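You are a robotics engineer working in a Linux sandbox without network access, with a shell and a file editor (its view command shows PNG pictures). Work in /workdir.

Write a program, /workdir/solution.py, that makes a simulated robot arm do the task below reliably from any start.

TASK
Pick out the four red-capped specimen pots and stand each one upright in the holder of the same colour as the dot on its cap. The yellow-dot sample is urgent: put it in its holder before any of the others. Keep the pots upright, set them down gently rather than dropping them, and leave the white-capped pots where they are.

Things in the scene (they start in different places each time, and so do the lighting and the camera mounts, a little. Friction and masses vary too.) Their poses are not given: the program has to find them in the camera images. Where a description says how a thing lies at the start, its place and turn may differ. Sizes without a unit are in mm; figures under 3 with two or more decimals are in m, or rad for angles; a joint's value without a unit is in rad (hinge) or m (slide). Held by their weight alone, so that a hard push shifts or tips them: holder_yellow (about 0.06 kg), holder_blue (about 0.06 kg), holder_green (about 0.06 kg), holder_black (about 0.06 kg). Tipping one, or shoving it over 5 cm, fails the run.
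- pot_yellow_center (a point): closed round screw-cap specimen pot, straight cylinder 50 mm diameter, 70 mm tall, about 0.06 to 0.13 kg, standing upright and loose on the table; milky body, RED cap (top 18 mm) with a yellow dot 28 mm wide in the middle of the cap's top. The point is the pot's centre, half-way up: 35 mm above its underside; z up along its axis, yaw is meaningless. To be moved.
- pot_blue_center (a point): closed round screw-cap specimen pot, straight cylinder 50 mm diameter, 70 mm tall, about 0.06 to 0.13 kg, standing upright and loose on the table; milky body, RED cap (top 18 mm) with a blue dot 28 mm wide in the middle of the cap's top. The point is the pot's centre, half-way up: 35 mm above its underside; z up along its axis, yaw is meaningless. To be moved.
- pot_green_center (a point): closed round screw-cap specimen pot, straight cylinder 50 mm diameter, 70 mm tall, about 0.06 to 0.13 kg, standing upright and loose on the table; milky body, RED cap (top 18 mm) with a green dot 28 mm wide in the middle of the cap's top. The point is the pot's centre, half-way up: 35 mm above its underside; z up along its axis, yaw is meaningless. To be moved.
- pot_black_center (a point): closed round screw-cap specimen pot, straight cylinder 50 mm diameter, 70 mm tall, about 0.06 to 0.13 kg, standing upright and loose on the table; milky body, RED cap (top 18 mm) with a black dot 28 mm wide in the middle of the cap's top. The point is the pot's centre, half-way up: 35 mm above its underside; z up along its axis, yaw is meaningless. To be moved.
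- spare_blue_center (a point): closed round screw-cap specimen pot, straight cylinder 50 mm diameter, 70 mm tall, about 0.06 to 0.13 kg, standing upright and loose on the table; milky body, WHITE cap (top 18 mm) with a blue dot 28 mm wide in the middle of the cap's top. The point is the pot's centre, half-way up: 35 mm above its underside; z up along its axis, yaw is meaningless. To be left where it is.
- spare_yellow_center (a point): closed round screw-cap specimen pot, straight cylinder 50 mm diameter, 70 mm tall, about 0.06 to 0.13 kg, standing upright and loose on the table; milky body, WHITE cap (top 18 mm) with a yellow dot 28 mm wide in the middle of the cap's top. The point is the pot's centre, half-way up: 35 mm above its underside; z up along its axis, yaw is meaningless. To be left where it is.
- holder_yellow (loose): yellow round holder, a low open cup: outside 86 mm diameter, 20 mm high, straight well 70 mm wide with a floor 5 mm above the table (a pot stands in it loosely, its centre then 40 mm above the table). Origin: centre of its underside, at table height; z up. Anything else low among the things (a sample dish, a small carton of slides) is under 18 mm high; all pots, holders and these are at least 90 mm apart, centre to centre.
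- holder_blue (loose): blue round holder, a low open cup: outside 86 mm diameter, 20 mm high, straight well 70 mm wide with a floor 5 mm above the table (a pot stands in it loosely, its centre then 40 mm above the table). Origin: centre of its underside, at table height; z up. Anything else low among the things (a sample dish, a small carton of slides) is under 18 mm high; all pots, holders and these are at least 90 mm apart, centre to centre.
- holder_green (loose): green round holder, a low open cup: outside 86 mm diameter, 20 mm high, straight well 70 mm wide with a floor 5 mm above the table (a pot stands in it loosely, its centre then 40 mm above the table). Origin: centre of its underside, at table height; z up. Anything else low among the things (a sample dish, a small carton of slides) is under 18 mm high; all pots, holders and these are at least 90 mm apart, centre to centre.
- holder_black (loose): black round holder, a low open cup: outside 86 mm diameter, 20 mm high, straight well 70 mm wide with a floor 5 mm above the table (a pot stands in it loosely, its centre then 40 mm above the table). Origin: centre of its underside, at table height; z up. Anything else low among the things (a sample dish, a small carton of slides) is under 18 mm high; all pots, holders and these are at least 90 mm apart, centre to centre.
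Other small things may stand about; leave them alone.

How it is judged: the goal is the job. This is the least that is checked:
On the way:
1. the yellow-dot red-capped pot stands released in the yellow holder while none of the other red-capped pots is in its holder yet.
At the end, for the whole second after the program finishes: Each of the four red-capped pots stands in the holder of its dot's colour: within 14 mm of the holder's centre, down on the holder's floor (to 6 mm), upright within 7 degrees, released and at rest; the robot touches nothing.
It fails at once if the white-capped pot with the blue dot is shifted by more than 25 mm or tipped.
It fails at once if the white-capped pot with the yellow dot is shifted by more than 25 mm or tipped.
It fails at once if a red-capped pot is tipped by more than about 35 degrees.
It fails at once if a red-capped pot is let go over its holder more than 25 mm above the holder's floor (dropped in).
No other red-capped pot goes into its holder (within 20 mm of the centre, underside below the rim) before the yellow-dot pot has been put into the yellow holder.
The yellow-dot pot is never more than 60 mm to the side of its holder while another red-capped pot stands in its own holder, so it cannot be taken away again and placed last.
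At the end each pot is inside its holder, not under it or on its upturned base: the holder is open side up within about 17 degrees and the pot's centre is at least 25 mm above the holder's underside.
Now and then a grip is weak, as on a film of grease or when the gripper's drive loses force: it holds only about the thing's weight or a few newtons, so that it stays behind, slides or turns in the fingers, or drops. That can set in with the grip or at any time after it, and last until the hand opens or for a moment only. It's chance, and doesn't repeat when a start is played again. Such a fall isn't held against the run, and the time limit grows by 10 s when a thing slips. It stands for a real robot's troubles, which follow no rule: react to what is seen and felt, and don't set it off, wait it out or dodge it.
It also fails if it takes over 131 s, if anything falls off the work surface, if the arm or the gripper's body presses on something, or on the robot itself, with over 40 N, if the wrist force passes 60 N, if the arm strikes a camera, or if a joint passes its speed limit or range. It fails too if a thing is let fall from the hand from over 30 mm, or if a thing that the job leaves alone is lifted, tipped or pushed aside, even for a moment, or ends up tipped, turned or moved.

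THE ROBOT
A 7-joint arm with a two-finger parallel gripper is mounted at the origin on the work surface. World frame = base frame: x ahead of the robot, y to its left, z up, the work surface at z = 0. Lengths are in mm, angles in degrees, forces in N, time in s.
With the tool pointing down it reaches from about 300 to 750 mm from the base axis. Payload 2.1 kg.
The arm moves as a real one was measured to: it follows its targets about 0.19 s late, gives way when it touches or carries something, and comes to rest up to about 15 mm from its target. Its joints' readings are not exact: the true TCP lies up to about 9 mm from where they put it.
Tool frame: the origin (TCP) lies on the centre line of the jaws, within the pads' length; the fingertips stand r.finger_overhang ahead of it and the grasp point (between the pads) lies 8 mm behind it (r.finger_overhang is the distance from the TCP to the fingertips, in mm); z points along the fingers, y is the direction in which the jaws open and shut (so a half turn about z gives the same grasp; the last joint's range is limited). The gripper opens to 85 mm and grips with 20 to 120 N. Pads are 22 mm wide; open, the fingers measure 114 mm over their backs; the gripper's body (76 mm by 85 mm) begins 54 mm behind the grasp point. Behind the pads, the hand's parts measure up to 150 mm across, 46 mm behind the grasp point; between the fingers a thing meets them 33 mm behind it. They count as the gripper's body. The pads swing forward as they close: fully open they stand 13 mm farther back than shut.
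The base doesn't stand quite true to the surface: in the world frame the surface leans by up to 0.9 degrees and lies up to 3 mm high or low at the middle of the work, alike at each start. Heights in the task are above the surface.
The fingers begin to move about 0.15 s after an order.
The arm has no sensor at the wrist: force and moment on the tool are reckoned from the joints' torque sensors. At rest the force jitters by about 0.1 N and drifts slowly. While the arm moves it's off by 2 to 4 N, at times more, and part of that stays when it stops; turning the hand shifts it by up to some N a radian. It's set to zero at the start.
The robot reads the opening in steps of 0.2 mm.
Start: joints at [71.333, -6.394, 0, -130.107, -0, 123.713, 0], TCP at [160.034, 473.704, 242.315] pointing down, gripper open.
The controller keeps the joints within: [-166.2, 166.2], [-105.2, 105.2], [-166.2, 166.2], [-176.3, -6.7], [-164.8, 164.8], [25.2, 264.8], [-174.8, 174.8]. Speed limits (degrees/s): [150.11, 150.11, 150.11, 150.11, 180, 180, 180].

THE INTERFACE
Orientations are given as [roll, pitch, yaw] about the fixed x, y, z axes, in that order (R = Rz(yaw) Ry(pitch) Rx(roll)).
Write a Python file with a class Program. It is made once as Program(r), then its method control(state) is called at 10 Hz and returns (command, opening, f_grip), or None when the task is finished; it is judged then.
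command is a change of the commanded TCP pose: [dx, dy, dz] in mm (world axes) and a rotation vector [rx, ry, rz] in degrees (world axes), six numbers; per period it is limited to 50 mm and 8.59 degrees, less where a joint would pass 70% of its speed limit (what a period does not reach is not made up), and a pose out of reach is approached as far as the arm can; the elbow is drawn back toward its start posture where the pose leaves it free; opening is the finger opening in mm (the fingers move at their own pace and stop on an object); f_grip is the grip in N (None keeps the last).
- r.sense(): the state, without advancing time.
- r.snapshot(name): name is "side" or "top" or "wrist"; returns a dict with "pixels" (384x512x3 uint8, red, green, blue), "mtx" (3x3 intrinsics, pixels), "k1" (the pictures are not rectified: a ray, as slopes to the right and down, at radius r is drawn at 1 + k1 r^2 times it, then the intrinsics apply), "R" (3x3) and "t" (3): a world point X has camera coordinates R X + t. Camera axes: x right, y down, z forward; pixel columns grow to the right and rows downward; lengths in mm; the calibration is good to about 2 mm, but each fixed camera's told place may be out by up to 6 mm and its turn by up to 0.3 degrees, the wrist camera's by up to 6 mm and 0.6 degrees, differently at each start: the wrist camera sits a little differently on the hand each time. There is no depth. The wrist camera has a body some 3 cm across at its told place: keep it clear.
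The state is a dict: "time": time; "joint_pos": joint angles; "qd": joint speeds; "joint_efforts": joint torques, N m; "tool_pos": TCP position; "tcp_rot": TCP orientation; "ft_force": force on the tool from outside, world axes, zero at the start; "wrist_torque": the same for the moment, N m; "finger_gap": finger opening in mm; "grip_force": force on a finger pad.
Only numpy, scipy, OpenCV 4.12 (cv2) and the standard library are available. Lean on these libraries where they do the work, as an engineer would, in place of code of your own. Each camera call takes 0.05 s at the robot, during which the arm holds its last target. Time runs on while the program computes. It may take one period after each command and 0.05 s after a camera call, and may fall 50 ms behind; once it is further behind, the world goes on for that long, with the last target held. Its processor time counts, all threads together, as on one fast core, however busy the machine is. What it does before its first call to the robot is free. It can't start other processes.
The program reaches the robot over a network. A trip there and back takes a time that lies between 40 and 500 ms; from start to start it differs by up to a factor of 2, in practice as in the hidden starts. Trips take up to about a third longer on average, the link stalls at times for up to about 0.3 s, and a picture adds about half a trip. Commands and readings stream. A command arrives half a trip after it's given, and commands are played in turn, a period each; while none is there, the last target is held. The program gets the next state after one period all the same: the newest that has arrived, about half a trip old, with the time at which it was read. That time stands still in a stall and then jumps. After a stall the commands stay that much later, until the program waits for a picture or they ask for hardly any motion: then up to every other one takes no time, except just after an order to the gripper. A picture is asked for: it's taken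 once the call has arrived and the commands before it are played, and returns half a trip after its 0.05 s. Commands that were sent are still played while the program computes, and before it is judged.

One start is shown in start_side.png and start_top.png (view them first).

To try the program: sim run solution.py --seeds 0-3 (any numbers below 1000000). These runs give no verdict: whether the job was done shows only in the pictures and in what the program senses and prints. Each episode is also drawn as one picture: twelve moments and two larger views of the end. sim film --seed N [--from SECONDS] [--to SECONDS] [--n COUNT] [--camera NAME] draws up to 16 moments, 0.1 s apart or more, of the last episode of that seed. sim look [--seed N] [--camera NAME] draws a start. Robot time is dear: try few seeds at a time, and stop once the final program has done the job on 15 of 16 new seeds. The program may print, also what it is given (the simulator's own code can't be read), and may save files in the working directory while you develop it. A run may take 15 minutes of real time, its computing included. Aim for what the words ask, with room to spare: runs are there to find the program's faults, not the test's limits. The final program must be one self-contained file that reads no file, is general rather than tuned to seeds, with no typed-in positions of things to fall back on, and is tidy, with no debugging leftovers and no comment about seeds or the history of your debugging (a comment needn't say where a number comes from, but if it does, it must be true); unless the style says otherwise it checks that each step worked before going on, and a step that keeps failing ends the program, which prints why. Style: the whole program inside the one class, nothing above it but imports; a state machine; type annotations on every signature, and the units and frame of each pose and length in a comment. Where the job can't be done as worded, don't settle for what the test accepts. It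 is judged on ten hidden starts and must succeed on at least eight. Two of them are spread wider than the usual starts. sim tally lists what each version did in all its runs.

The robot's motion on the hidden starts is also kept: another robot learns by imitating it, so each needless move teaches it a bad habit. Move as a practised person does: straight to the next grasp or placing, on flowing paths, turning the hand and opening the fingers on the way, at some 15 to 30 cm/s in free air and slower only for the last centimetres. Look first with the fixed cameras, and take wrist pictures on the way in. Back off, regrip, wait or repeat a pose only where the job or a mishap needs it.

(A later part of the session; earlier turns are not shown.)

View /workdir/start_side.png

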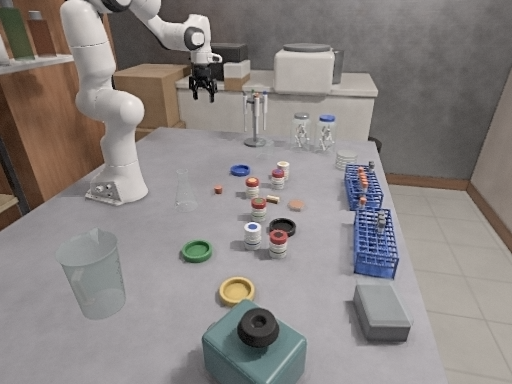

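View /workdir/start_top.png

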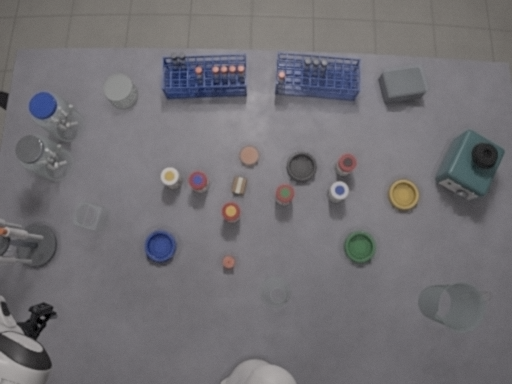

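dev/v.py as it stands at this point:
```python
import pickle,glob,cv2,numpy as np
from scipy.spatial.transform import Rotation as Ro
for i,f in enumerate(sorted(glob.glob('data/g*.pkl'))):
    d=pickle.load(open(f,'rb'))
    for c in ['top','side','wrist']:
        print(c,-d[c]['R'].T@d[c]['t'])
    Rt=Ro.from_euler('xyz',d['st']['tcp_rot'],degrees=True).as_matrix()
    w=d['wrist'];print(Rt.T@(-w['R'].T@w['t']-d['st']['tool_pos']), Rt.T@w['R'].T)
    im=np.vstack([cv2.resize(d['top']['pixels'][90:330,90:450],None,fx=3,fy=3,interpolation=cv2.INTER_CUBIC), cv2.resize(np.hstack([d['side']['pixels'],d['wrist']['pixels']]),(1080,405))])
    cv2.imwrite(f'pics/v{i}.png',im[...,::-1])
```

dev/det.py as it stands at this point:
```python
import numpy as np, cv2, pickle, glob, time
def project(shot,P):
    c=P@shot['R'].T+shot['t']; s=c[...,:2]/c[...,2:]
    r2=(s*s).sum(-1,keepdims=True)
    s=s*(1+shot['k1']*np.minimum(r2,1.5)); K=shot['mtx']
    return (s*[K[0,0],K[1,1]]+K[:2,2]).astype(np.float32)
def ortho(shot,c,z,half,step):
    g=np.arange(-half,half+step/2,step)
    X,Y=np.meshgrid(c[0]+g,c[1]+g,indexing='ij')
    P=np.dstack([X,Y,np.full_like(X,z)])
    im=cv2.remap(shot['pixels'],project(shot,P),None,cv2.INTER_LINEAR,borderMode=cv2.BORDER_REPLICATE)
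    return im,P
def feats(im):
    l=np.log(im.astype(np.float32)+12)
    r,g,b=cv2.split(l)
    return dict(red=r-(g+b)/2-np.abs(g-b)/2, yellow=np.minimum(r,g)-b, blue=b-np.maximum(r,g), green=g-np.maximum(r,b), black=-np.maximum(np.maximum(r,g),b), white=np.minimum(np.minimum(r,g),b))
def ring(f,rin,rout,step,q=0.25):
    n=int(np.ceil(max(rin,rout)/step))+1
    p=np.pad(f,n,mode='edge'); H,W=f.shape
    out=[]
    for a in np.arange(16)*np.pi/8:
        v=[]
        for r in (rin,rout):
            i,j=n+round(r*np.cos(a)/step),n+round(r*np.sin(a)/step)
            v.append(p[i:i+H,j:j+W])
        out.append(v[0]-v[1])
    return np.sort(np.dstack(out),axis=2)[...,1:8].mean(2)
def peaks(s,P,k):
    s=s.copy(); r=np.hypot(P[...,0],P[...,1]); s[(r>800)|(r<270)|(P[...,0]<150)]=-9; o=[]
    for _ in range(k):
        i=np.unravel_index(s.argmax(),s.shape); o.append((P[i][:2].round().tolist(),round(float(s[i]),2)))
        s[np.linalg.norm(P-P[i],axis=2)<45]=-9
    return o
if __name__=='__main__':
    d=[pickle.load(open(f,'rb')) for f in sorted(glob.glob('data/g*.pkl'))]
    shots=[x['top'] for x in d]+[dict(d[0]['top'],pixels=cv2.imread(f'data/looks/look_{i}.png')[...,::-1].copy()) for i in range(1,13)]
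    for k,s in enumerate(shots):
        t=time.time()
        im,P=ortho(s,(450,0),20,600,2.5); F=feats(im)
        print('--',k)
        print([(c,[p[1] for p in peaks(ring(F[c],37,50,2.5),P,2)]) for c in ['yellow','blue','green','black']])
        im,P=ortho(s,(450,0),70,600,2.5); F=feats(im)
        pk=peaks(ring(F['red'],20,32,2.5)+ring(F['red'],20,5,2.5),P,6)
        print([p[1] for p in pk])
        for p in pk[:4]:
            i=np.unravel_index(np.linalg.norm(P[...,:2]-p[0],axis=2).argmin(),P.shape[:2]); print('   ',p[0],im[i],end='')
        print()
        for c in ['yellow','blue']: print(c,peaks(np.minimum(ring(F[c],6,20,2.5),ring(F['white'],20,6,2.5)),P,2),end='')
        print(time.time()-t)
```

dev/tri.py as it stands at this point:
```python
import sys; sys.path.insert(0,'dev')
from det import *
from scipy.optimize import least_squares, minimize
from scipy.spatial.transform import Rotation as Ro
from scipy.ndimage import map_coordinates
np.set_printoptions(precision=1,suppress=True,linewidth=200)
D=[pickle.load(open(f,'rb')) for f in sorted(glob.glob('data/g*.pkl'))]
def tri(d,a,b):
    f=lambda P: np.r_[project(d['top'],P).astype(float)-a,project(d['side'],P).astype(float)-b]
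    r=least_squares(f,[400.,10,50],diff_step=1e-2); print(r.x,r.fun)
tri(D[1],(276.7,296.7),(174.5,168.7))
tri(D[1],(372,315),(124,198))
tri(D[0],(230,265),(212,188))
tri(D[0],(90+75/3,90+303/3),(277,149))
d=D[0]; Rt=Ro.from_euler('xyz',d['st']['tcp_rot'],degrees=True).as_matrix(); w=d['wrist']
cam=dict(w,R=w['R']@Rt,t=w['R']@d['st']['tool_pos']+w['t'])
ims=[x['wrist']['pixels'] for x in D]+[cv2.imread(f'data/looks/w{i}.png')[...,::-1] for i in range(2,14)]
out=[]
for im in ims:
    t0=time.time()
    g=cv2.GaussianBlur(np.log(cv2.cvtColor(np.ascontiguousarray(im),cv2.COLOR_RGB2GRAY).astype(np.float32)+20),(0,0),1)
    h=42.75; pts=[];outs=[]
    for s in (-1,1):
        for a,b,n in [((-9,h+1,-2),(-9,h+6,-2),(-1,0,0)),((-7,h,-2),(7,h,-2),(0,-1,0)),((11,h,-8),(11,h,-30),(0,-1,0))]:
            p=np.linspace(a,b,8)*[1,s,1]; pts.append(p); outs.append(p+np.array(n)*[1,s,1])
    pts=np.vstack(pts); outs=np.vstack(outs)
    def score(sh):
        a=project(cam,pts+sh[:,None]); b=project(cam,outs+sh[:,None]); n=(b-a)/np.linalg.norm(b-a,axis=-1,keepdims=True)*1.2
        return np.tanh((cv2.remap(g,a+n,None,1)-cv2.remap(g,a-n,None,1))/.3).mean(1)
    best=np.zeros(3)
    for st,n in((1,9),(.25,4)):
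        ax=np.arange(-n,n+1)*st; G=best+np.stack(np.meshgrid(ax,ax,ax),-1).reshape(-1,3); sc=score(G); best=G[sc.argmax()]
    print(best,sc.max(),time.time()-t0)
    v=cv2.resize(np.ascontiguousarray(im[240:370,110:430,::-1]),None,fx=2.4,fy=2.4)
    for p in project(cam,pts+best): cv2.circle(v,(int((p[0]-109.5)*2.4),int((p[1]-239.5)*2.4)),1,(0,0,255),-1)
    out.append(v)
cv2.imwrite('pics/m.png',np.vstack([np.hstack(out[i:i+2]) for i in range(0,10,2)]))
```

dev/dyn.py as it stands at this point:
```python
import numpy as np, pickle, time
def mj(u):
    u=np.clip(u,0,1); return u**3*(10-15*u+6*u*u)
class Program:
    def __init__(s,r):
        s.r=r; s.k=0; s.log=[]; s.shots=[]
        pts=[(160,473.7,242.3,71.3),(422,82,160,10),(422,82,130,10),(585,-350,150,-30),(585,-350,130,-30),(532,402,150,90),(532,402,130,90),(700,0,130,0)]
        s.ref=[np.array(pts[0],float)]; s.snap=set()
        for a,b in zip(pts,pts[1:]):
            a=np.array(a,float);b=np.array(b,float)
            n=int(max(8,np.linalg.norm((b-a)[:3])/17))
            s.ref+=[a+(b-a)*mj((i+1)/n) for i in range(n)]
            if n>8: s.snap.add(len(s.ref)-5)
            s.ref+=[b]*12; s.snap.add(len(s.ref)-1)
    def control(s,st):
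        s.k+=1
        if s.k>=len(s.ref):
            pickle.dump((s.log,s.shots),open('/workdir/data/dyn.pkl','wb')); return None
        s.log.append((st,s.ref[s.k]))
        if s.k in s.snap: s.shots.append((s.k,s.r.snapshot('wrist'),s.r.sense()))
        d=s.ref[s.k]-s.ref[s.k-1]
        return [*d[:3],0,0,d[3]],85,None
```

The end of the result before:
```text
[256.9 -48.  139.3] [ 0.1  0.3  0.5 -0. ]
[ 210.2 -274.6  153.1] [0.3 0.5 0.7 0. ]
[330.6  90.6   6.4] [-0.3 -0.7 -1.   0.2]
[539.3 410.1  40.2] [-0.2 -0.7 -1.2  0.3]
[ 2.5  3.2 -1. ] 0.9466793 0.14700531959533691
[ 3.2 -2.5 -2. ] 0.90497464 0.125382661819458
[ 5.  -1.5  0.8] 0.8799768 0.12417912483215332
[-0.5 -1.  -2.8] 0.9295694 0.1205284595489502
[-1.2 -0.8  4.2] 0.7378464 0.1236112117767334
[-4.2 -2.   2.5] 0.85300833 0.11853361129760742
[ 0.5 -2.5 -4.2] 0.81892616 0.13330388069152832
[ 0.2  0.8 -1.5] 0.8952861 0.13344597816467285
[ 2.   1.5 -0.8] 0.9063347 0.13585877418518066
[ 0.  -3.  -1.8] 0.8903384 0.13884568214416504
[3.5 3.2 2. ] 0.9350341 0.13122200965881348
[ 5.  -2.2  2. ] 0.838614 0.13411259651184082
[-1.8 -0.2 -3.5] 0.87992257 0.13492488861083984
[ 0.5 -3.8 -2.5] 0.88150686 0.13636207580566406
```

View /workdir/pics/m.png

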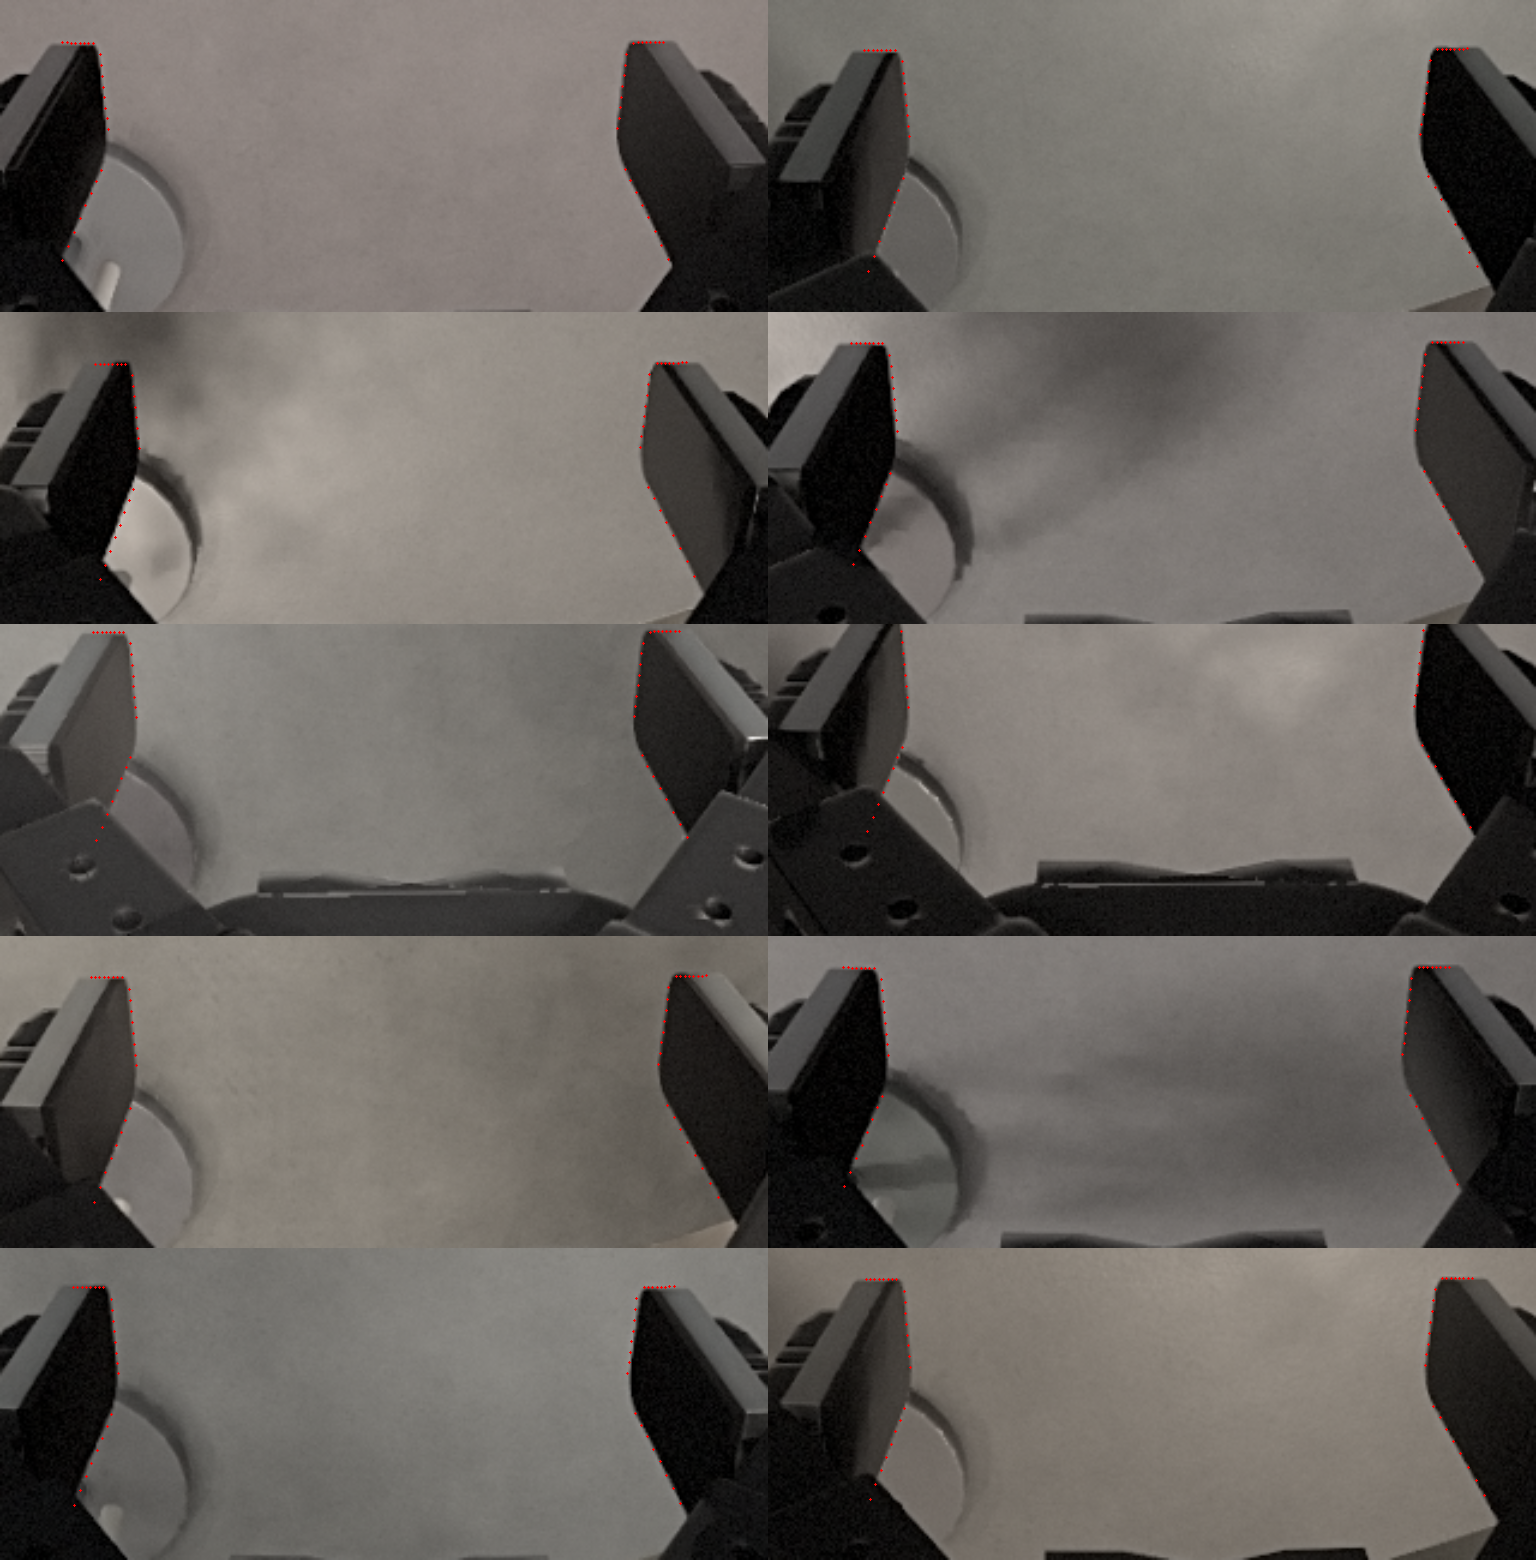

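```bash
cd /workdir; cat > solution.py <<'E'
from typing import Any, Callable, Optional

import cv2
import numpy as np
from scipy.optimize import least_squares, linear_sum_assignment
from scipy.spatial.transform import Rotation


class Program:
    """Stands the four red-capped pots in their holders, the yellow-dot one first.

    Lengths are in mm, angles in degrees, forces in N and times in s. Points are in the
    world (base) frame unless marked "tool frame". A pose is [x, y, z, yaw] of the TCP
    with the tool pointing down. A pot is located by the centre of its cap's top, a
    holder by the centre of its rim.
    """

    COLOURS = ("yellow", "blue", "green", "black")
    DOT_RGB = ((200, 175, 105), (90, 105, 170), (95, 140, 95), (70, 62, 62))
    DOT_ON_RED = (-1.0, 1.0, 0.0)  # RGB weights that are higher on any dot than on red
    HOLDER_RGB = {"yellow": (0.5, 0.5, -1.0), "blue": (-0.5, -0.5, 1.0),
                  "green": (-0.5, 1.0, -0.5), "black": (-0.33, -0.33, -0.33)}

    # Sizes of the things, mm.
    POT_RADIUS = 25.0
    POT_HEIGHT = 70.0
    DOT_RADIUS = 14.0
    HOLDER_RADIUS = 43.0
    RIM_HEIGHT = 20.0
    WELL_DEPTH = 15.0

    # Hand.
    OPENING = 76.0       # mm between the pads on the way to and from a pot
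    GRIP = 45.0          # N
    GRASP_DEPTH = 27.0   # mm that the TCP goes below the top of the cap

    # Motion.
    PERIOD = 0.1         # s
    SPEED = 270.0        # mm/s in free air
    TURN_SPEED = 65.0    # degrees/s
    ARM_LAG = 0.28       # s from the arrival of a command until the arm has followed it
    EMPTY_HEIGHT = 125.0  # mm, world z of the TCP when travelling empty
    HIGH_CARRY = 102.0   # mm under a pot that is carried past other pots
    LOW_CARRY = 58.0     # mm under a pot that is carried past low things only
    INNER_RADIUS = 430.0  # mm from the base axis; paths bend round what lies within

    MAX_TRIES = 4

    def __init__(self, r: Any) -> None:
        self.r = r
        self.state: Callable[[], None] = self._survey
        self.finished = False
        self.now: dict = {}      # latest readings
        self.entered = 0.0       # s, when the present state began
        self.ticks = 0           # periods spent in the present state
        self.trip = 0.1          # s, network round trip

        self.ref = np.zeros(4)           # pose commanded so far, without the trim
        self.plan = np.zeros((0, 4))     # changes of that pose, one row per coming period
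        self.history: list[np.ndarray] = []  # [time, pose] of the recent commands
        self.trim = np.zeros(2)          # mm, world xy added to make up for joint friction
        self.opening = 85.0              # mm

        self.mount: dict = {}            # wrist camera as told, in the tool frame
        self.mount_error = np.zeros(3)   # mm, camera frame
        self.pots: dict[str, np.ndarray] = {}
        self.holders: dict[str, np.ndarray] = {}
        self.spares: list[np.ndarray] = []
        self.todo: list[str] = []        # colours still to place, the present one first
        self.tries = 0                   # failures with the present pot
        self.held_cap = np.zeros(3)      # mm, tool frame, top of the pot in the hand
        self.seat_z = 0.0                # mm, world z of the TCP with the pot on the floor
        self.free_force = 0.0            # N, world z, felt while the pot hangs free

    # ------------------------------------------------------------------ state machine

    def control(self, state: dict) -> Optional[tuple[list[float], float, float]]:
        """Runs the present state and sends the next step of the planned motion."""
        self.now = state
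        self.ticks += 1
        self.state()
        if self.finished:
            return None
        step = self._next_step()
        return [*step[:3], 0.0, 0.0, step[3]], self.opening, self.GRIP

    def _enter(self, state: Callable[[], None]) -> None:
        self.state, self.entered, self.ticks = state, self.now["time"], 0

    def _stop(self, why: str) -> None:
        print(f"Stopped: {why}")
        self.finished = True

    def _may_retry(self, why: str) -> bool:
        """Counts a failure with the present pot and ends the program after too many."""
        self.tries += 1
        print(f"{self.todo[0]} pot: {why}")
        if self.tries > self.MAX_TRIES:
            self._stop(f"the {self.todo[0]} pot failed {self.tries} times")
        return not self.finished

    def _survey(self) -> None:
        """Finds everything from above and calibrates the wrist camera on the fingers."""
        top = self._picture("top")
        before = self.now["time"]
        wrist = self._picture("wrist")
        self.trip = float(np.clip((self.now["time"] - before - 0.05) / 1.5, 0.04, 0.5))
        self.ref = np.append(self.now["tool_pos"], self.now["tcp_rot"][2])
        self._calibrate_wrist(wrist)
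        if self._read_scene(top):
            self.todo = list(self.COLOURS)
            self._head_for_pot()
        elif self.ticks >= self.MAX_TRIES:
            self._stop("the top camera does not show four red-capped pots and four holders")

    def _head_for_pot(self) -> None:
        pot = self.pots[self.todo[0]]
        self.opening = self.OPENING
        self._travel(pot[:2], self.EMPTY_HEIGHT, pot[2] + 40.0)
        self._enter(self._approach)

    def _approach(self) -> None:
        """Travels to the pot; a wrist picture on the way in aims the descent."""
        if len(self.plan) > 2:
            return
        colour = self.todo[0]
        cap = self._find_cap(self._wrist_picture(), colour, self.pots[colour], 35.0)
        if cap is None:
            if self._may_retry("not seen where it was expected"):
                self._enter(self._search)
            return
        self.pots[colour] = cap
        self._descend(cap - [0.0, 0.0, self.GRASP_DEPTH], 140.0)
        self._enter(self._reach)

    def _reach(self) -> None:
        """Lowers the open fingers round the pot and closes them on arrival."""
        self._steer()
        miss = self.now["tool_pos"] - self._goal()[:3]
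        arrived = miss[2] < 8.0 and np.linalg.norm(miss[:2]) < 3.5
        if self.ticks == 1:
            self.free_force = self.now["ft_force"][2]
        if self.now["ft_force"][2] - self.free_force > 12.0 or self._elapsed() > 5.0:
            if self._may_retry("the fingers did not get round it"):
                self._halt()
                self._head_for_pot()
        elif arrived and not len(self.plan):
            self.opening = 0.0
            self._enter(self._grasp)

    def _grasp(self) -> None:
        """Sets off for the holder as soon as the fingers press on the pot."""
        if self._holding() and self.now["grip_force"] > 0.4 * self.GRIP:
            self._head_for_holder()
        elif self.now["finger_gap"] < 40.0 or self._elapsed() > 2.0:
            if self._may_retry("no firm grip"):
                self._head_for_pot()

    def _head_for_holder(self) -> None:
        holder = self.holders[self.todo[0]]
        path = self._path(holder[:2])
        nearest = np.linalg.norm(path[:, None] - self._other_pots(), axis=2).min()
        under = self.HIGH_CARRY if nearest < 105.0 else self.LOW_CARRY
        height = under + self.POT_HEIGHT - self.GRASP_DEPTH
        self.held_cap = np.array([0.0, 0.0, -self.GRASP_DEPTH])
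        self._travel(holder[:2], height, min(height, 130.0))
        self._enter(self._carry)

    def _carry(self) -> None:
        """Carries the pot; one picture on the way in shows both it and the holder."""
        if not self._holding():
            self._lost()
        elif len(self.plan) <= 2:
            self._aim_at_holder()

    def _aim_at_holder(self) -> None:
        colour = self.todo[0]
        shot = self._wrist_picture()
        cap = self._find_held_cap(shot)
        holder = None if cap is None else self._find_holder(shot, colour, cap)
        if holder is None:
            self._may_retry("it or its holder is not seen from the hand")
            return
        self.holders[colour] = holder
        cap_from_tcp = Rotation.from_euler("xyz", [180.0, 0.0, self._goal()[3]], degrees=True).apply(self.held_cap)
        seat = self._seated_cap() - cap_from_tcp
        self.seat_z = seat[2]
        self._descend(seat, 120.0)
        self._enter(self._lower)

    def _lower(self) -> None:
        """Lowers the pot into the well until it is felt to stand."""
        if not self._holding():
            self._lost()
            return
        above = self.now["tool_pos"][2] - self.seat_z
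        if above > 22.0 or self.ticks == 1:
            self.free_force = self.now["ft_force"][2]
        if above > 8.0:
            self._steer()
        push = self.now["ft_force"][2] - self.free_force
        if push > 2.5 and above < 5.0:
            self._let_go()
        elif push > 7.0 or above < -6.0 or self._elapsed() > 5.0:
            self._halt()
            self._check_seat()
        elif not len(self.plan) and self.ref[2] > self.seat_z - 12.0:
            self.plan = np.array([[0.0, 0.0, -1.5, 0.0]])

    def _check_seat(self) -> None:
        """Touch and sight disagree: looks whether the pot is down before letting go."""
        if self._is_seated(self._find_held_cap(self._wrist_picture())):
            self._let_go()
        elif self._may_retry("it did not go down into the holder"):
            self._head_for_holder()

    def _let_go(self) -> None:
        self._halt()
        self.opening = self.OPENING
        self._enter(self._release)

    def _release(self) -> None:
        """Checks the pot while the fingers open, then leaves for the next."""
        colour = self.todo[0]
        if self.now["finger_gap"] < 2 * self.POT_RADIUS + 3.0:
            if self._elapsed() > 3.0:
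                self._stop("the fingers do not open")
            return
        cap = self._find_cap(self._wrist_picture(), colour, self._seated_cap(), 25.0)
        self.pots[colour] = self._seated_cap() if cap is None else cap
        if self._is_seated(cap):
            self._next_pot()
        elif self._may_retry("it does not stand in its holder"):
            self._head_for_pot()

    def _next_pot(self) -> None:
        self.todo.pop(0)
        self.tries = 0
        if self.todo:
            self._order_pots()
            self._head_for_pot()
        else:
            self._add_stroke([0.0, 0.0, max(0.0, 115.0 - self._goal()[2]), 0.0], 0, 7)
            self._enter(self._withdraw)

    def _withdraw(self) -> None:
        if not len(self.plan):
            print("All four pots stand in their holders.")
            self.finished = True

    def _lost(self) -> None:
        if self._may_retry("it slipped from the fingers"):
            self._halt()
            self.opening = self.OPENING
            self._enter(self._search)

    def _search(self) -> None:
        self._picture("top"); self._picture("side"); self._wrist_picture()
        if self.ticks > 8: self._stop("lost")

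    # ------------------------------------------------------------------ checks and choices

    def _elapsed(self) -> float:
        return self.now["time"] - self.entered

    def _holding(self) -> bool:
        return abs(self.now["finger_gap"] - 2 * self.POT_RADIUS) < 5.0

    def _seated_cap(self) -> np.ndarray:
        """Where the present pot's cap is when it stands in the middle of its holder."""
        return self.holders[self.todo[0]] + [0.0, 0.0, self.POT_HEIGHT - self.WELL_DEPTH]

    def _is_seated(self, cap: Optional[np.ndarray]) -> bool:
        if cap is None:
            return False
        off = cap - self._seated_cap()
        return bool(np.linalg.norm(off[:2]) < 12.0 and off[2] < 7.0)

    def _other_pots(self) -> np.ndarray:
        """World xy of every pot but the present one."""
        red = [p for colour, p in self.pots.items() if colour != self.todo[0]]
        return np.array(red + self.spares)[:, :2]

    def _order_pots(self) -> None:
        """Puts the remaining pots in the order with the least empty travel."""
        best = np.inf
        for order in permutations(self.todo):
            starts = [self.ref[:2]] + [self.holders[c][:2] for c in order]
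            length = sum(np.linalg.norm(self.pots[c][:2] - s) for c, s in zip(order, starts))
            if length < best:
                best, self.todo = length, list(order)

    def _choose_yaw(self, xy: np.ndarray) -> float:
        """The yaw at world xy that keeps the fingers off other pots with little turning."""
        bearing = np.degrees(np.arctan2(xy[1], xy[0]))
        yaws = self._goal()[3] + np.arange(-180.0, 181.0, 3.0)
        yaws = yaws[np.abs(yaws - bearing) < 100.0]
        cos, sin = np.cos(np.radians(yaws))[:, None], np.sin(np.radians(yaws))[:, None]
        dx, dy = (self._other_pots() - xy).T
        # Seen from above, the fingers cover 36 mm by 126 mm at the height of the caps.
        beside = np.maximum(np.abs(dx * cos + dy * sin) - 18.0, 0.0)
        beyond = np.maximum(np.abs(dy * cos - dx * sin) - 63.0, 0.0)
        clearance = np.hypot(beside, beyond).min(axis=1) - self.POT_RADIUS
        cost = (10.0 * np.maximum(25.0 - clearance, 0.0) + np.abs(yaws - self._goal()[3])
                + 1.5 * np.maximum(np.abs(yaws - bearing) - 40.0, 0.0))
        return float(yaws[cost.argmin()])

    # ------------------------------------------------------------------ motion

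    def _goal(self) -> np.ndarray:
        """The pose at which the planned motion ends."""
        return self.ref + self.plan.sum(axis=0)

    def _add_steps(self, steps: np.ndarray, start: int) -> None:
        """Lays pose changes, one per period, over the plan from period `start` on."""
        end = start + len(steps)
        self.plan = np.pad(self.plan, ((0, max(0, end - len(self.plan))), (0, 0)))
        self.plan[start:end] += steps

    def _add_stroke(self, change: Any, start: int, periods: int) -> None:
        """Adds a smooth change of pose; overlapping strokes round the corners."""
        self._add_steps(np.outer(self._profile(periods, periods / 2), change), start)

    @staticmethod
    def _profile(periods: int, ramp: float) -> np.ndarray:
        """Shares of a move per period, speeding up and slowing down over `ramp` periods."""
        t = np.arange(periods) + 0.5
        speed = np.sin(np.pi / 2 * np.minimum(np.minimum(t, periods - t) / ramp, 1.0)) ** 2
        return speed / speed.sum()

    def _path(self, xy: np.ndarray) -> np.ndarray:
        """Points to world xy: a straight line, bowed outward if it would near the base."""
        start = self._goal()[:2]
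        u = np.linspace(0.0, 1.0, 41)[:, None]
        line = start + u * (xy - start)
        radii = np.linalg.norm(line, axis=1)
        lack = min(radii[0], radii[-1], self.INNER_RADIUS) - radii.min()
        return line + max(lack, 0.0) * np.sin(np.pi * u) * line[20] / radii[20]

    def _travel(self, xy: np.ndarray, height: float, end_height: float) -> None:
        """Plans one arch: up to TCP z `height`, over to world xy, down to `end_height`."""
        goal, path = self._goal(), self._path(xy)
        turn = self._choose_yaw(xy) - goal[3]
        length = np.linalg.norm(np.diff(path, axis=0), axis=1).sum()
        cruise = max(length / self.SPEED, abs(turn) / self.TURN_SPEED) / self.PERIOD
        ramp = int(np.clip(np.ceil(np.sqrt(length) / 2.5), 2, 5))
        periods = max(int(np.ceil(cruise)) + ramp, 2 * ramp)
        rise, start = height - goal[2], 0
        if rise > 0.0:
            lift = 4 + int(np.ceil(rise / 25.0))
            self._add_stroke([0.0, 0.0, rise, 0.0], 0, lift)
            start = lift // 2
            self._add_stroke([0.0, 0.0, end_height - height, 0.0], max(0, start + periods - 5), 5)
        else:
            self._add_stroke([0.0, 0.0, end_height - goal[2], 0.0], periods // 3, max(periods - periods // 3, int(-rise / 15.0)))
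        done = np.append(0.0, np.cumsum(self._profile(periods, ramp)))
        poses = np.zeros((periods + 1, 4))
        for axis in (0, 1):
            poses[:, axis] = np.interp(done, np.linspace(0.0, 1.0, len(path)), path[:, axis])
        poses[:, 3] = turn * done
        self._add_steps(np.diff(poses, axis=0), start)

    def _descend(self, target: np.ndarray, speed: float) -> None:
        """Plans the way down to a TCP position, at `speed` (mm/s) at most; sideways first."""
        change = target - self._goal()[:3]
        self._add_stroke([change[0], change[1], 0.0, 0.0], 0, 3)
        periods = int(np.ceil(abs(change[2]) / speed / self.PERIOD)) + 4
        t = (np.arange(periods) + 0.5) / periods
        shares = t ** 0.6 * (1.0 - t) ** 1.4 + 0.03
        self._add_steps(np.outer(shares / shares.sum(), [0.0, 0.0, change[2], 0.0]), 0)

    def _halt(self) -> None:
        self.plan = np.zeros((0, 4))

    def _steer(self) -> None:
        """Trims away the sideways error that joint friction leaves on the way down."""
        history = np.array(self.history)
        due = self.now["time"] - self.trip - self.ARM_LAG
        early, wanted = (np.array([np.interp(t, history[:, 0], history[:, axis]) for axis in (1, 2)])
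                         for t in (due - self.PERIOD, due))
        if np.linalg.norm(wanted - early) < 4.0:
            self.nudge = 0.25 * np.clip(wanted - self.now["tool_pos"][:2], -6.0, 6.0)

    def _next_step(self) -> np.ndarray:
        """Takes this period's change of pose off the plan."""
        step = self.plan[0].copy() if len(self.plan) else np.zeros(4)
        self.plan = self.plan[1:]
        self.ref = self.ref + step
        self.history = self.history[-20:] + [np.append(self.now["time"], self.ref)]
        if self.state in (self._approach, self._carry):
            self.nudge = -0.15 * self.trim
        trim = np.clip(self.trim + getattr(self, "nudge", 0.0), -15.0, 15.0)
        step[:2] += trim - self.trim
        self.trim, self.nudge = trim, np.zeros(2)
        return step

    # ------------------------------------------------------------------ cameras

    def _picture(self, name: str) -> dict:
        shot = dict(self.r.snapshot(name))
        self.now = self.r.sense()
        return shot

    def _wrist_picture(self) -> dict:
        """A wrist picture with its mount corrected and the tool's pose at that moment."""
        shot = self._picture("wrist")
        shot["tool_R"] = shot["R"].T @ self.mount["R"]
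        shot["tool_pos"] = shot["R"].T @ (self.mount["t"] - shot["t"])
        shot["t"] = shot["t"] + self.mount_error
        return shot

    @staticmethod
    def _project(shot: dict, points: np.ndarray) -> np.ndarray:
        """Pixel (column, row) of points given in the frame of the shot's R and t."""
        cam = (points @ shot["R"].T + shot["t"]).astype(np.float32)
        x, y = cam[..., 0] / cam[..., 2], cam[..., 1] / cam[..., 2]
        gain = 1.0 + shot["k1"] * np.minimum(x * x + y * y, 1.5)
        mtx = shot["mtx"]
        return np.stack([mtx[0, 0] * gain * x + mtx[0, 2],
                         mtx[1, 1] * gain * y + mtx[1, 2]], axis=-1).astype(np.float32)

    def _sample(self, shot: dict, image: np.ndarray, points: np.ndarray) -> np.ndarray:
        """Values of `image` at a two-dimensional array of points."""
        return cv2.remap(image, self._project(shot, points), None, cv2.INTER_LINEAR,
                         borderMode=cv2.BORDER_REPLICATE).astype(np.float32)

    def _calibrate_wrist(self, shot: dict) -> None:
        """Finds the wrist camera's true place by fitting the outline of the open pads."""
        tool = Rotation.from_euler("xyz", self.now["tcp_rot"], degrees=True).as_matrix()
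        self.mount = dict(shot, R=shot["R"] @ tool, t=shot["R"] @ self.now["tool_pos"] + shot["t"])
        grey = cv2.cvtColor(shot["pixels"], cv2.COLOR_RGB2GRAY).astype(np.float32)
        grey = cv2.GaussianBlur(np.log(grey + 20.0), (0, 0), 1.0)
        # Edges of a pad (from, to, outward direction), mm, tool frame.
        y, z = self.now["finger_gap"] / 2, self.r.finger_overhang - 13.0
        edges = (((-9, y + 1, z), (-9, y + 6, z), (-1, 0, 0)),
                 ((-7, y, z), (7, y, z), (0, -1, 0)),
                 ((11, y, z - 6), (11, y, z - 24), (0, -1, 0)))
        inside, outside = (np.vstack([(np.linspace(a, b, 5) + offset * np.array(out)) * [1, side, 1]
                                      for a, b, out in edges for side in (-1, 1)])
                           for offset in (-0.5, 0.5))
        best = np.zeros(3)
        for step, count in ((1.0, 8), (0.25, 4)):
            axis = step * np.arange(-count, count + 1)
            shifts = best + np.stack(np.meshgrid(axis, axis, axis), axis=-1).reshape(-1, 1, 3)
            contrast = (self._sample(self.mount, grey, outside + shifts)
                        - self._sample(self.mount, grey, inside + shifts))
            best = shifts[np.tanh(contrast / 0.3).mean(axis=1).argmax(), 0]
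        self.mount_error = self.mount["R"] @ best

    def _plan_view(self, shot: dict, centre: Any, half: Any, step: float) -> tuple[np.ndarray, dict]:
        """Redraws the level plane through `centre`, `half` (mm, x and y) to each side.

        Returns the world points of the grid and a map of each colour's strength.
        """
        x, y = np.meshgrid(np.arange(-half[0], half[0], step), np.arange(-half[1], half[1], step),
                           indexing="ij")
        grid = np.dstack([x, y, np.zeros_like(x)]) + centre
        r, g, b = cv2.split(np.log(self._sample(shot, shot["pixels"], grid) + 12.0))
        return grid, {"red": r - np.maximum(g, b), "yellow": np.minimum(r, g) - b,
                      "blue": b - np.maximum(r, g), "green": g - np.maximum(r, b),
                      "black": -0.5 * np.maximum(np.maximum(r, g), b),
                      "white": np.minimum(np.minimum(r, g), b)}

    @staticmethod
    def _ring(strength: np.ndarray, high: float, low: float, step: float) -> np.ndarray:
        """Scores (-1 to 1) each cell for more strength at radius `high` than `low` all round."""
        pad = int(max(high, low) / step) + 1
        padded = np.pad(strength, pad, mode="edge")
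        rows, cols = strength.shape
        score = np.zeros_like(strength)
        for angle in np.arange(16) * np.pi / 8:
            direction = np.array([np.cos(angle), np.sin(angle)]) / step
            (i, j), (k, m) = pad + np.rint(np.outer([high, low], direction)).astype(int)
            contrast = padded[i:i + rows, j:j + cols] - padded[k:k + rows, m:m + cols]
            score += contrast / (np.abs(contrast) + 0.1)
        return score / 16

    def _cap_score(self, maps: dict, step: float) -> np.ndarray:
        return np.minimum(self._ring(maps["red"], 20.0, 31.0, step), self._ring(maps["red"], 20.0, 8.0, step))

    @staticmethod
    def _peaks(grid: np.ndarray, score: np.ndarray, count: int, least: float, taken: list) -> list[np.ndarray]:
        """Up to `count` best points scoring over `least`, apart from each other and `taken`."""
        points, values = grid[score > least], score[score > least]
        found: list[np.ndarray] = []
        while True:
            for point in taken + found[-1:]:
                apart = np.linalg.norm(points[:, :2] - point[:2], axis=1) > 45.0
                points, values = points[apart], values[apart]
            if len(found) == count or not len(values):
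                return found
            found.append(points[values.argmax()])

    def _dot_mismatch(self, shot: dict, cap: np.ndarray) -> np.ndarray:
        """How far the hue of a cap's dot is from each of the four colours."""
        spots = cap + np.array([[[0, 0, 0], [4, 0, 0], [-4, 0, 0], [0, 4, 0], [0, -4, 0]]])
        seen = self._sample(shot, shot["pixels"], spots).mean(axis=(0, 1))
        ratio = np.log(seen + 12.0) - np.log(np.array(self.DOT_RGB) + 12.0)
        return ratio.std(axis=1)

    def _read_scene(self, top: dict) -> bool:
        """Locates all pots and holders within reach in the top picture."""
        step, half = 3.0, (310.0, 570.0)
        grid, maps = self._plan_view(top, (510.0, 0.0, self.POT_HEIGHT), half, step)
        radius = np.hypot(grid[..., 0], grid[..., 1])
        in_reach = (radius > 280.0) & (radius < 830.0)
        caps = self._peaks(grid, self._cap_score(maps, step) * in_reach, 4, 0.3, [])
        if len(caps) < 4:
            return False
        rows, columns = linear_sum_assignment([self._dot_mismatch(top, cap) for cap in caps])
        self.pots = {self.COLOURS[j]: caps[i] for i, j in zip(rows, columns)}
        white = np.minimum(self._ring(maps["white"], 20.0, 6.0, step), self._ring(maps["white"], 20.0, 33.0, step) + 0.3)
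        low_grid, maps = self._plan_view(top, (510.0, 0.0, self.RIM_HEIGHT), half, step)
        self.holders = {}
        for colour in self.COLOURS:
            score = self._ring(maps[colour], 38.0, 49.0, step) * in_reach
            found = self._peaks(low_grid, score, 1, 0.3, caps + list(self.holders.values()))
            if not found:
                return False
            self.holders[colour] = found[0]
        self.spares = self._peaks(grid, white * in_reach, 2, 0.3, caps + list(self.holders.values()))
        return True

    def _fit_circle(self, shot: dict, guess: np.ndarray, radius: float, weights: tuple,
                    wall: float = 0.0, visible: Optional[np.ndarray] = None) -> Optional[np.ndarray]:
        """Centre of a level circle from its edge, where the RGB `weights` fall outward.

        The circle's size in the picture gives its height. On the side facing the camera the
        outline is `wall` mm lower. `visible` is an image that is zero where the view is blocked.
        """
        image = cv2.GaussianBlur(shot["pixels"].astype(np.float32) @ np.float32(weights), (0, 0), 0.8)
        eye = -shot["R"].T @ shot["t"]
        angles = np.radians(np.arange(0.0, 360.0, 5.0))
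        outward = np.column_stack([np.cos(angles), np.sin(angles), np.zeros_like(angles)])
        centre = guess
        for reach in (7.0, 2.5):
            drop = wall * (outward @ (eye - centre) > radius)
            feet = centre - np.outer(drop, [0.0, 0.0, 1.0])
            radii = radius + np.linspace(-reach, reach, 41)
            points = feet[:, None] + radii[:, None] * outward[:, None]
            fall = -np.gradient(self._sample(shot, image, points), axis=1)
            usable = fall.max(axis=1) > 2.0 * (radii[1] - radii[0])
            if visible is not None:
                usable &= self._sample(shot, visible, points).min(axis=1) > 0.5
            if usable.sum() < 18:
                return None
            sharp = np.maximum(fall - 0.7 * fall.max(axis=1, keepdims=True), 0.0)[usable] + 1e-9
            edge = feet[usable] + (sharp @ radii / sharp.sum(axis=1))[:, None] * outward[usable]
            slopes = (edge - eye)[:, :2] / (edge - eye)[:, 2:]

            def misfit(c: np.ndarray) -> np.ndarray:
                on_plane = eye[:2] + slopes * (c[2] - drop[usable, None] - eye[2])
                return np.append(np.linalg.norm(on_plane - c[:2], axis=1) - radius, (c[2] - guess[2]) / 60.0)

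            fit = least_squares(misfit, centre, loss="cauchy", f_scale=0.08 * reach + 0.2, ftol=1e-4, max_nfev=15)
            centre = fit.x
        return centre if (np.abs(fit.fun) < 0.8).sum() >= max(18, 0.55 * usable.sum()) else None

    def _find_cap(self, shot: dict, colour: str, near: np.ndarray, within: float) -> Optional[np.ndarray]:
        """The red cap with this dot, at most `within` mm to the side of `near`."""
        grid, maps = self._plan_view(shot, near, (within + 30.0, within + 30.0), 1.5)
        score = self._ring(maps["red"], 20.0, 8.0, 1.5) + 0.3 * self._ring(maps["red"], 17.0, 11.0, 1.5)
        score *= np.linalg.norm(grid - near, axis=2) < within
        for guess in self._peaks(grid, score, 3, 0.6, []):
            if self.COLOURS[self._dot_mismatch(shot, guess).argmin()] == colour:
                return self._fit_circle(shot, guess, self.DOT_RADIUS, self.DOT_ON_RED)
        return None

    def _find_held_cap(self, shot: dict) -> Optional[np.ndarray]:
        """The cap between the fingers; also notes where it lies in the tool frame."""
        cap = self._find_cap(shot, self.todo[0], shot["tool_pos"] + shot["tool_R"] @ self.held_cap, 25.0)
        if cap is not None:
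            self.held_cap = shot["tool_R"].T @ (cap - shot["tool_pos"])
        return cap

    def _find_holder(self, shot: dict, colour: str, cap: np.ndarray) -> Optional[np.ndarray]:
        """The holder's rim, from the part that the hand and the pot with this `cap` leave in view."""
        visible = np.ones(shot["pixels"].shape[:2], np.float32)
        angles = np.radians(np.arange(0.0, 360.0, 15.0))
        ring = (self.POT_RADIUS + 1.5) * np.column_stack([np.cos(angles), np.sin(angles), 0 * angles])
        pot = np.vstack([cap + ring, cap + ring - [0.0, 0.0, self.POT_HEIGHT]])
        # Corners of a box round both fingers, mm, tool frame.
        fingers = np.array([[x, y, z] for x in (-12, 20) for y, z in ((-38, 11), (38, 11), (-55, -35), (55, -35))])
        for body in (pot, shot["tool_pos"] + fingers @ shot["tool_R"].T):
            cv2.fillConvexPoly(visible, cv2.convexHull(self._project(shot, body).astype(np.int32)), 0.0)
        near = self.holders[colour]
        grid, maps = self._plan_view(shot, near, (80.0, 80.0), 1.5)
        strength = np.where(self._sample(shot, visible, grid) > 0.5, maps[colour], np.nan)
        score = self._ring(strength, 40.0, 46.0, 1.5) * (np.linalg.norm(grid - near, axis=2) < 30.0)
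        for guess in self._peaks(grid, score, 1, 0.1, []):
            return self._fit_circle(shot, guess, self.HOLDER_RADIUS, self.HOLDER_RGB[colour], self.RIM_HEIGHT, visible)
        return None
E
sed -i 's/^from typing import/from itertools import permutations\nfrom typing import/; s|score += contrast / (np.abs(contrast) + 0.1)|score += np.nan_to_num(contrast / (np.abs(contrast) + 0.1))|' solution.py
cat > dev/off.py <<'E'
import sys; sys.path.insert(0,'.')
from solution import *
import pickle,glob,time
np.set_printoptions(precision=1,suppress=True,linewidth=200)
D=[pickle.load(open(f,'rb')) for f in sorted(glob.glob('data/g*.pkl'))]
class R: finger_overhang=11
shots=[x['top'] for x in D]+[dict(D[0]['top'],pixels=cv2.imread(f'data/looks/look_{i}.png')[...,::-1].copy()) for i in range(1,13)]
out=[]
for s in shots:
    p=Program(R()); t=time.time(); ok=p._read_scene(s); print(ok,len(p.spares),time.time()-t)
    im=s['pixels'][...,::-1].copy()
    for d,l in((p.pots,'p'),(p.holders,'h'),({f'S{i}':v for i,v in enumerate(p.spares)},'')):
        for c,v in d.items():
            u=p._project(s,v).astype(int); cv2.circle(im,tuple(u),1,(255,255,0),-1); cv2.putText(im,l+c[:3],tuple(u+[8,-8]),0,.4,(0,0,0))
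    out.append(im[90:300,90:450])
out.append(out[0]*0);out.append(out[0]*0)
cv2.imwrite('pics/m.png',np.vstack([np.hstack(out[i:i+4]) for i in range(0,16,4)]))
p=Program(R()); p.now=D[1]['st']; t=time.time(); p._calibrate_wrist(D[1]['wrist']); print(p.mount['R'].T@p.mount_error,time.time()-t); p._read_scene(D[1]['top']); print(p.holders,p.pots)
log,sh=pickle.load(open('data/dyn.pkl','rb'))
for k,s,st in sh[:9]:
    p._picture=lambda n: dict(s); w=p._wrist_picture()
    for c in ['green','blue']:
        if np.linalg.norm(w['tool_pos'][:2]-p.holders[c][:2])<110:
            t=time.time(); print(k,c,p._fit_circle(w,p.holders[c],43,p.HOLDER_RGB[c],20),p._find_holder(w,c,w['tool_pos']+[0,0,27]),time.time()-t)
    if k<70: print('   cap',p._find_cap(w,'black',p.pots['black'],35),p._find_cap(w,'blue',p.pots['blue'],35))
E
python3 dev/off.py
```

View /workdir/pics/m.png

```text
True 2 0.14480876922607422
True 2 0.11090588569641113
True 2 0.10033416748046875
True 2 0.09995126724243164
True 2 0.09609794616699219
True 2 0.0933837890625
True 2 0.1165614128112793
True 2 0.11265993118286133
True 2 0.10768556594848633
True 2 0.10373091697692871
True 2 0.09819602966308594
True 2 0.10284256935119629
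True 2 0.09128117561340332
True 2 0.09480810165405273
[ 3.2 -2.5 -2.2] 0.0399479866027832
{'yellow': array([629.,  78.,  20.]), 'blue': array([608., 342.,  20.]), 'green': array([419., 129.,  20.]), 'black': array([584., 204.,  20.])} {'green': array([ 668., -141.,   70.]), 'blue': array([533., 126.,  70.]), 'yellow': array([677., -21.,  70.]), 'black': array([515., -42.,  70.])}
24 green [423.7 127.3   4.6] [422.  127.6  20.1] 0.03544163703918457
   cap [513.5 -45.7  74.5] [533.7 122.3  67.2]
40 green [420.9 127.1   5.4] [422.6 130.5  -2.9] 0.026602983474731445
   cap [515.1 -47.9  70.8] [533.8 121.8  64.7]
60 green [420.  127.6   6.4] [422.3 132.7  -5.1] 0.03435635566711426
   cap [513.4 -46.1  72.1] [541.8 126.1  54.6]
159 blue [617.  346.6   3.6] [617.  346.5   3.7] 0.030810117721557617
175 blue [616.4 345.4   5.6] [616.4 345.4   5.7] 0.03144669532775879
195 blue [616.1 345.2   6.3] [616.1 345.2   6.4] 0.04109930992126465
```

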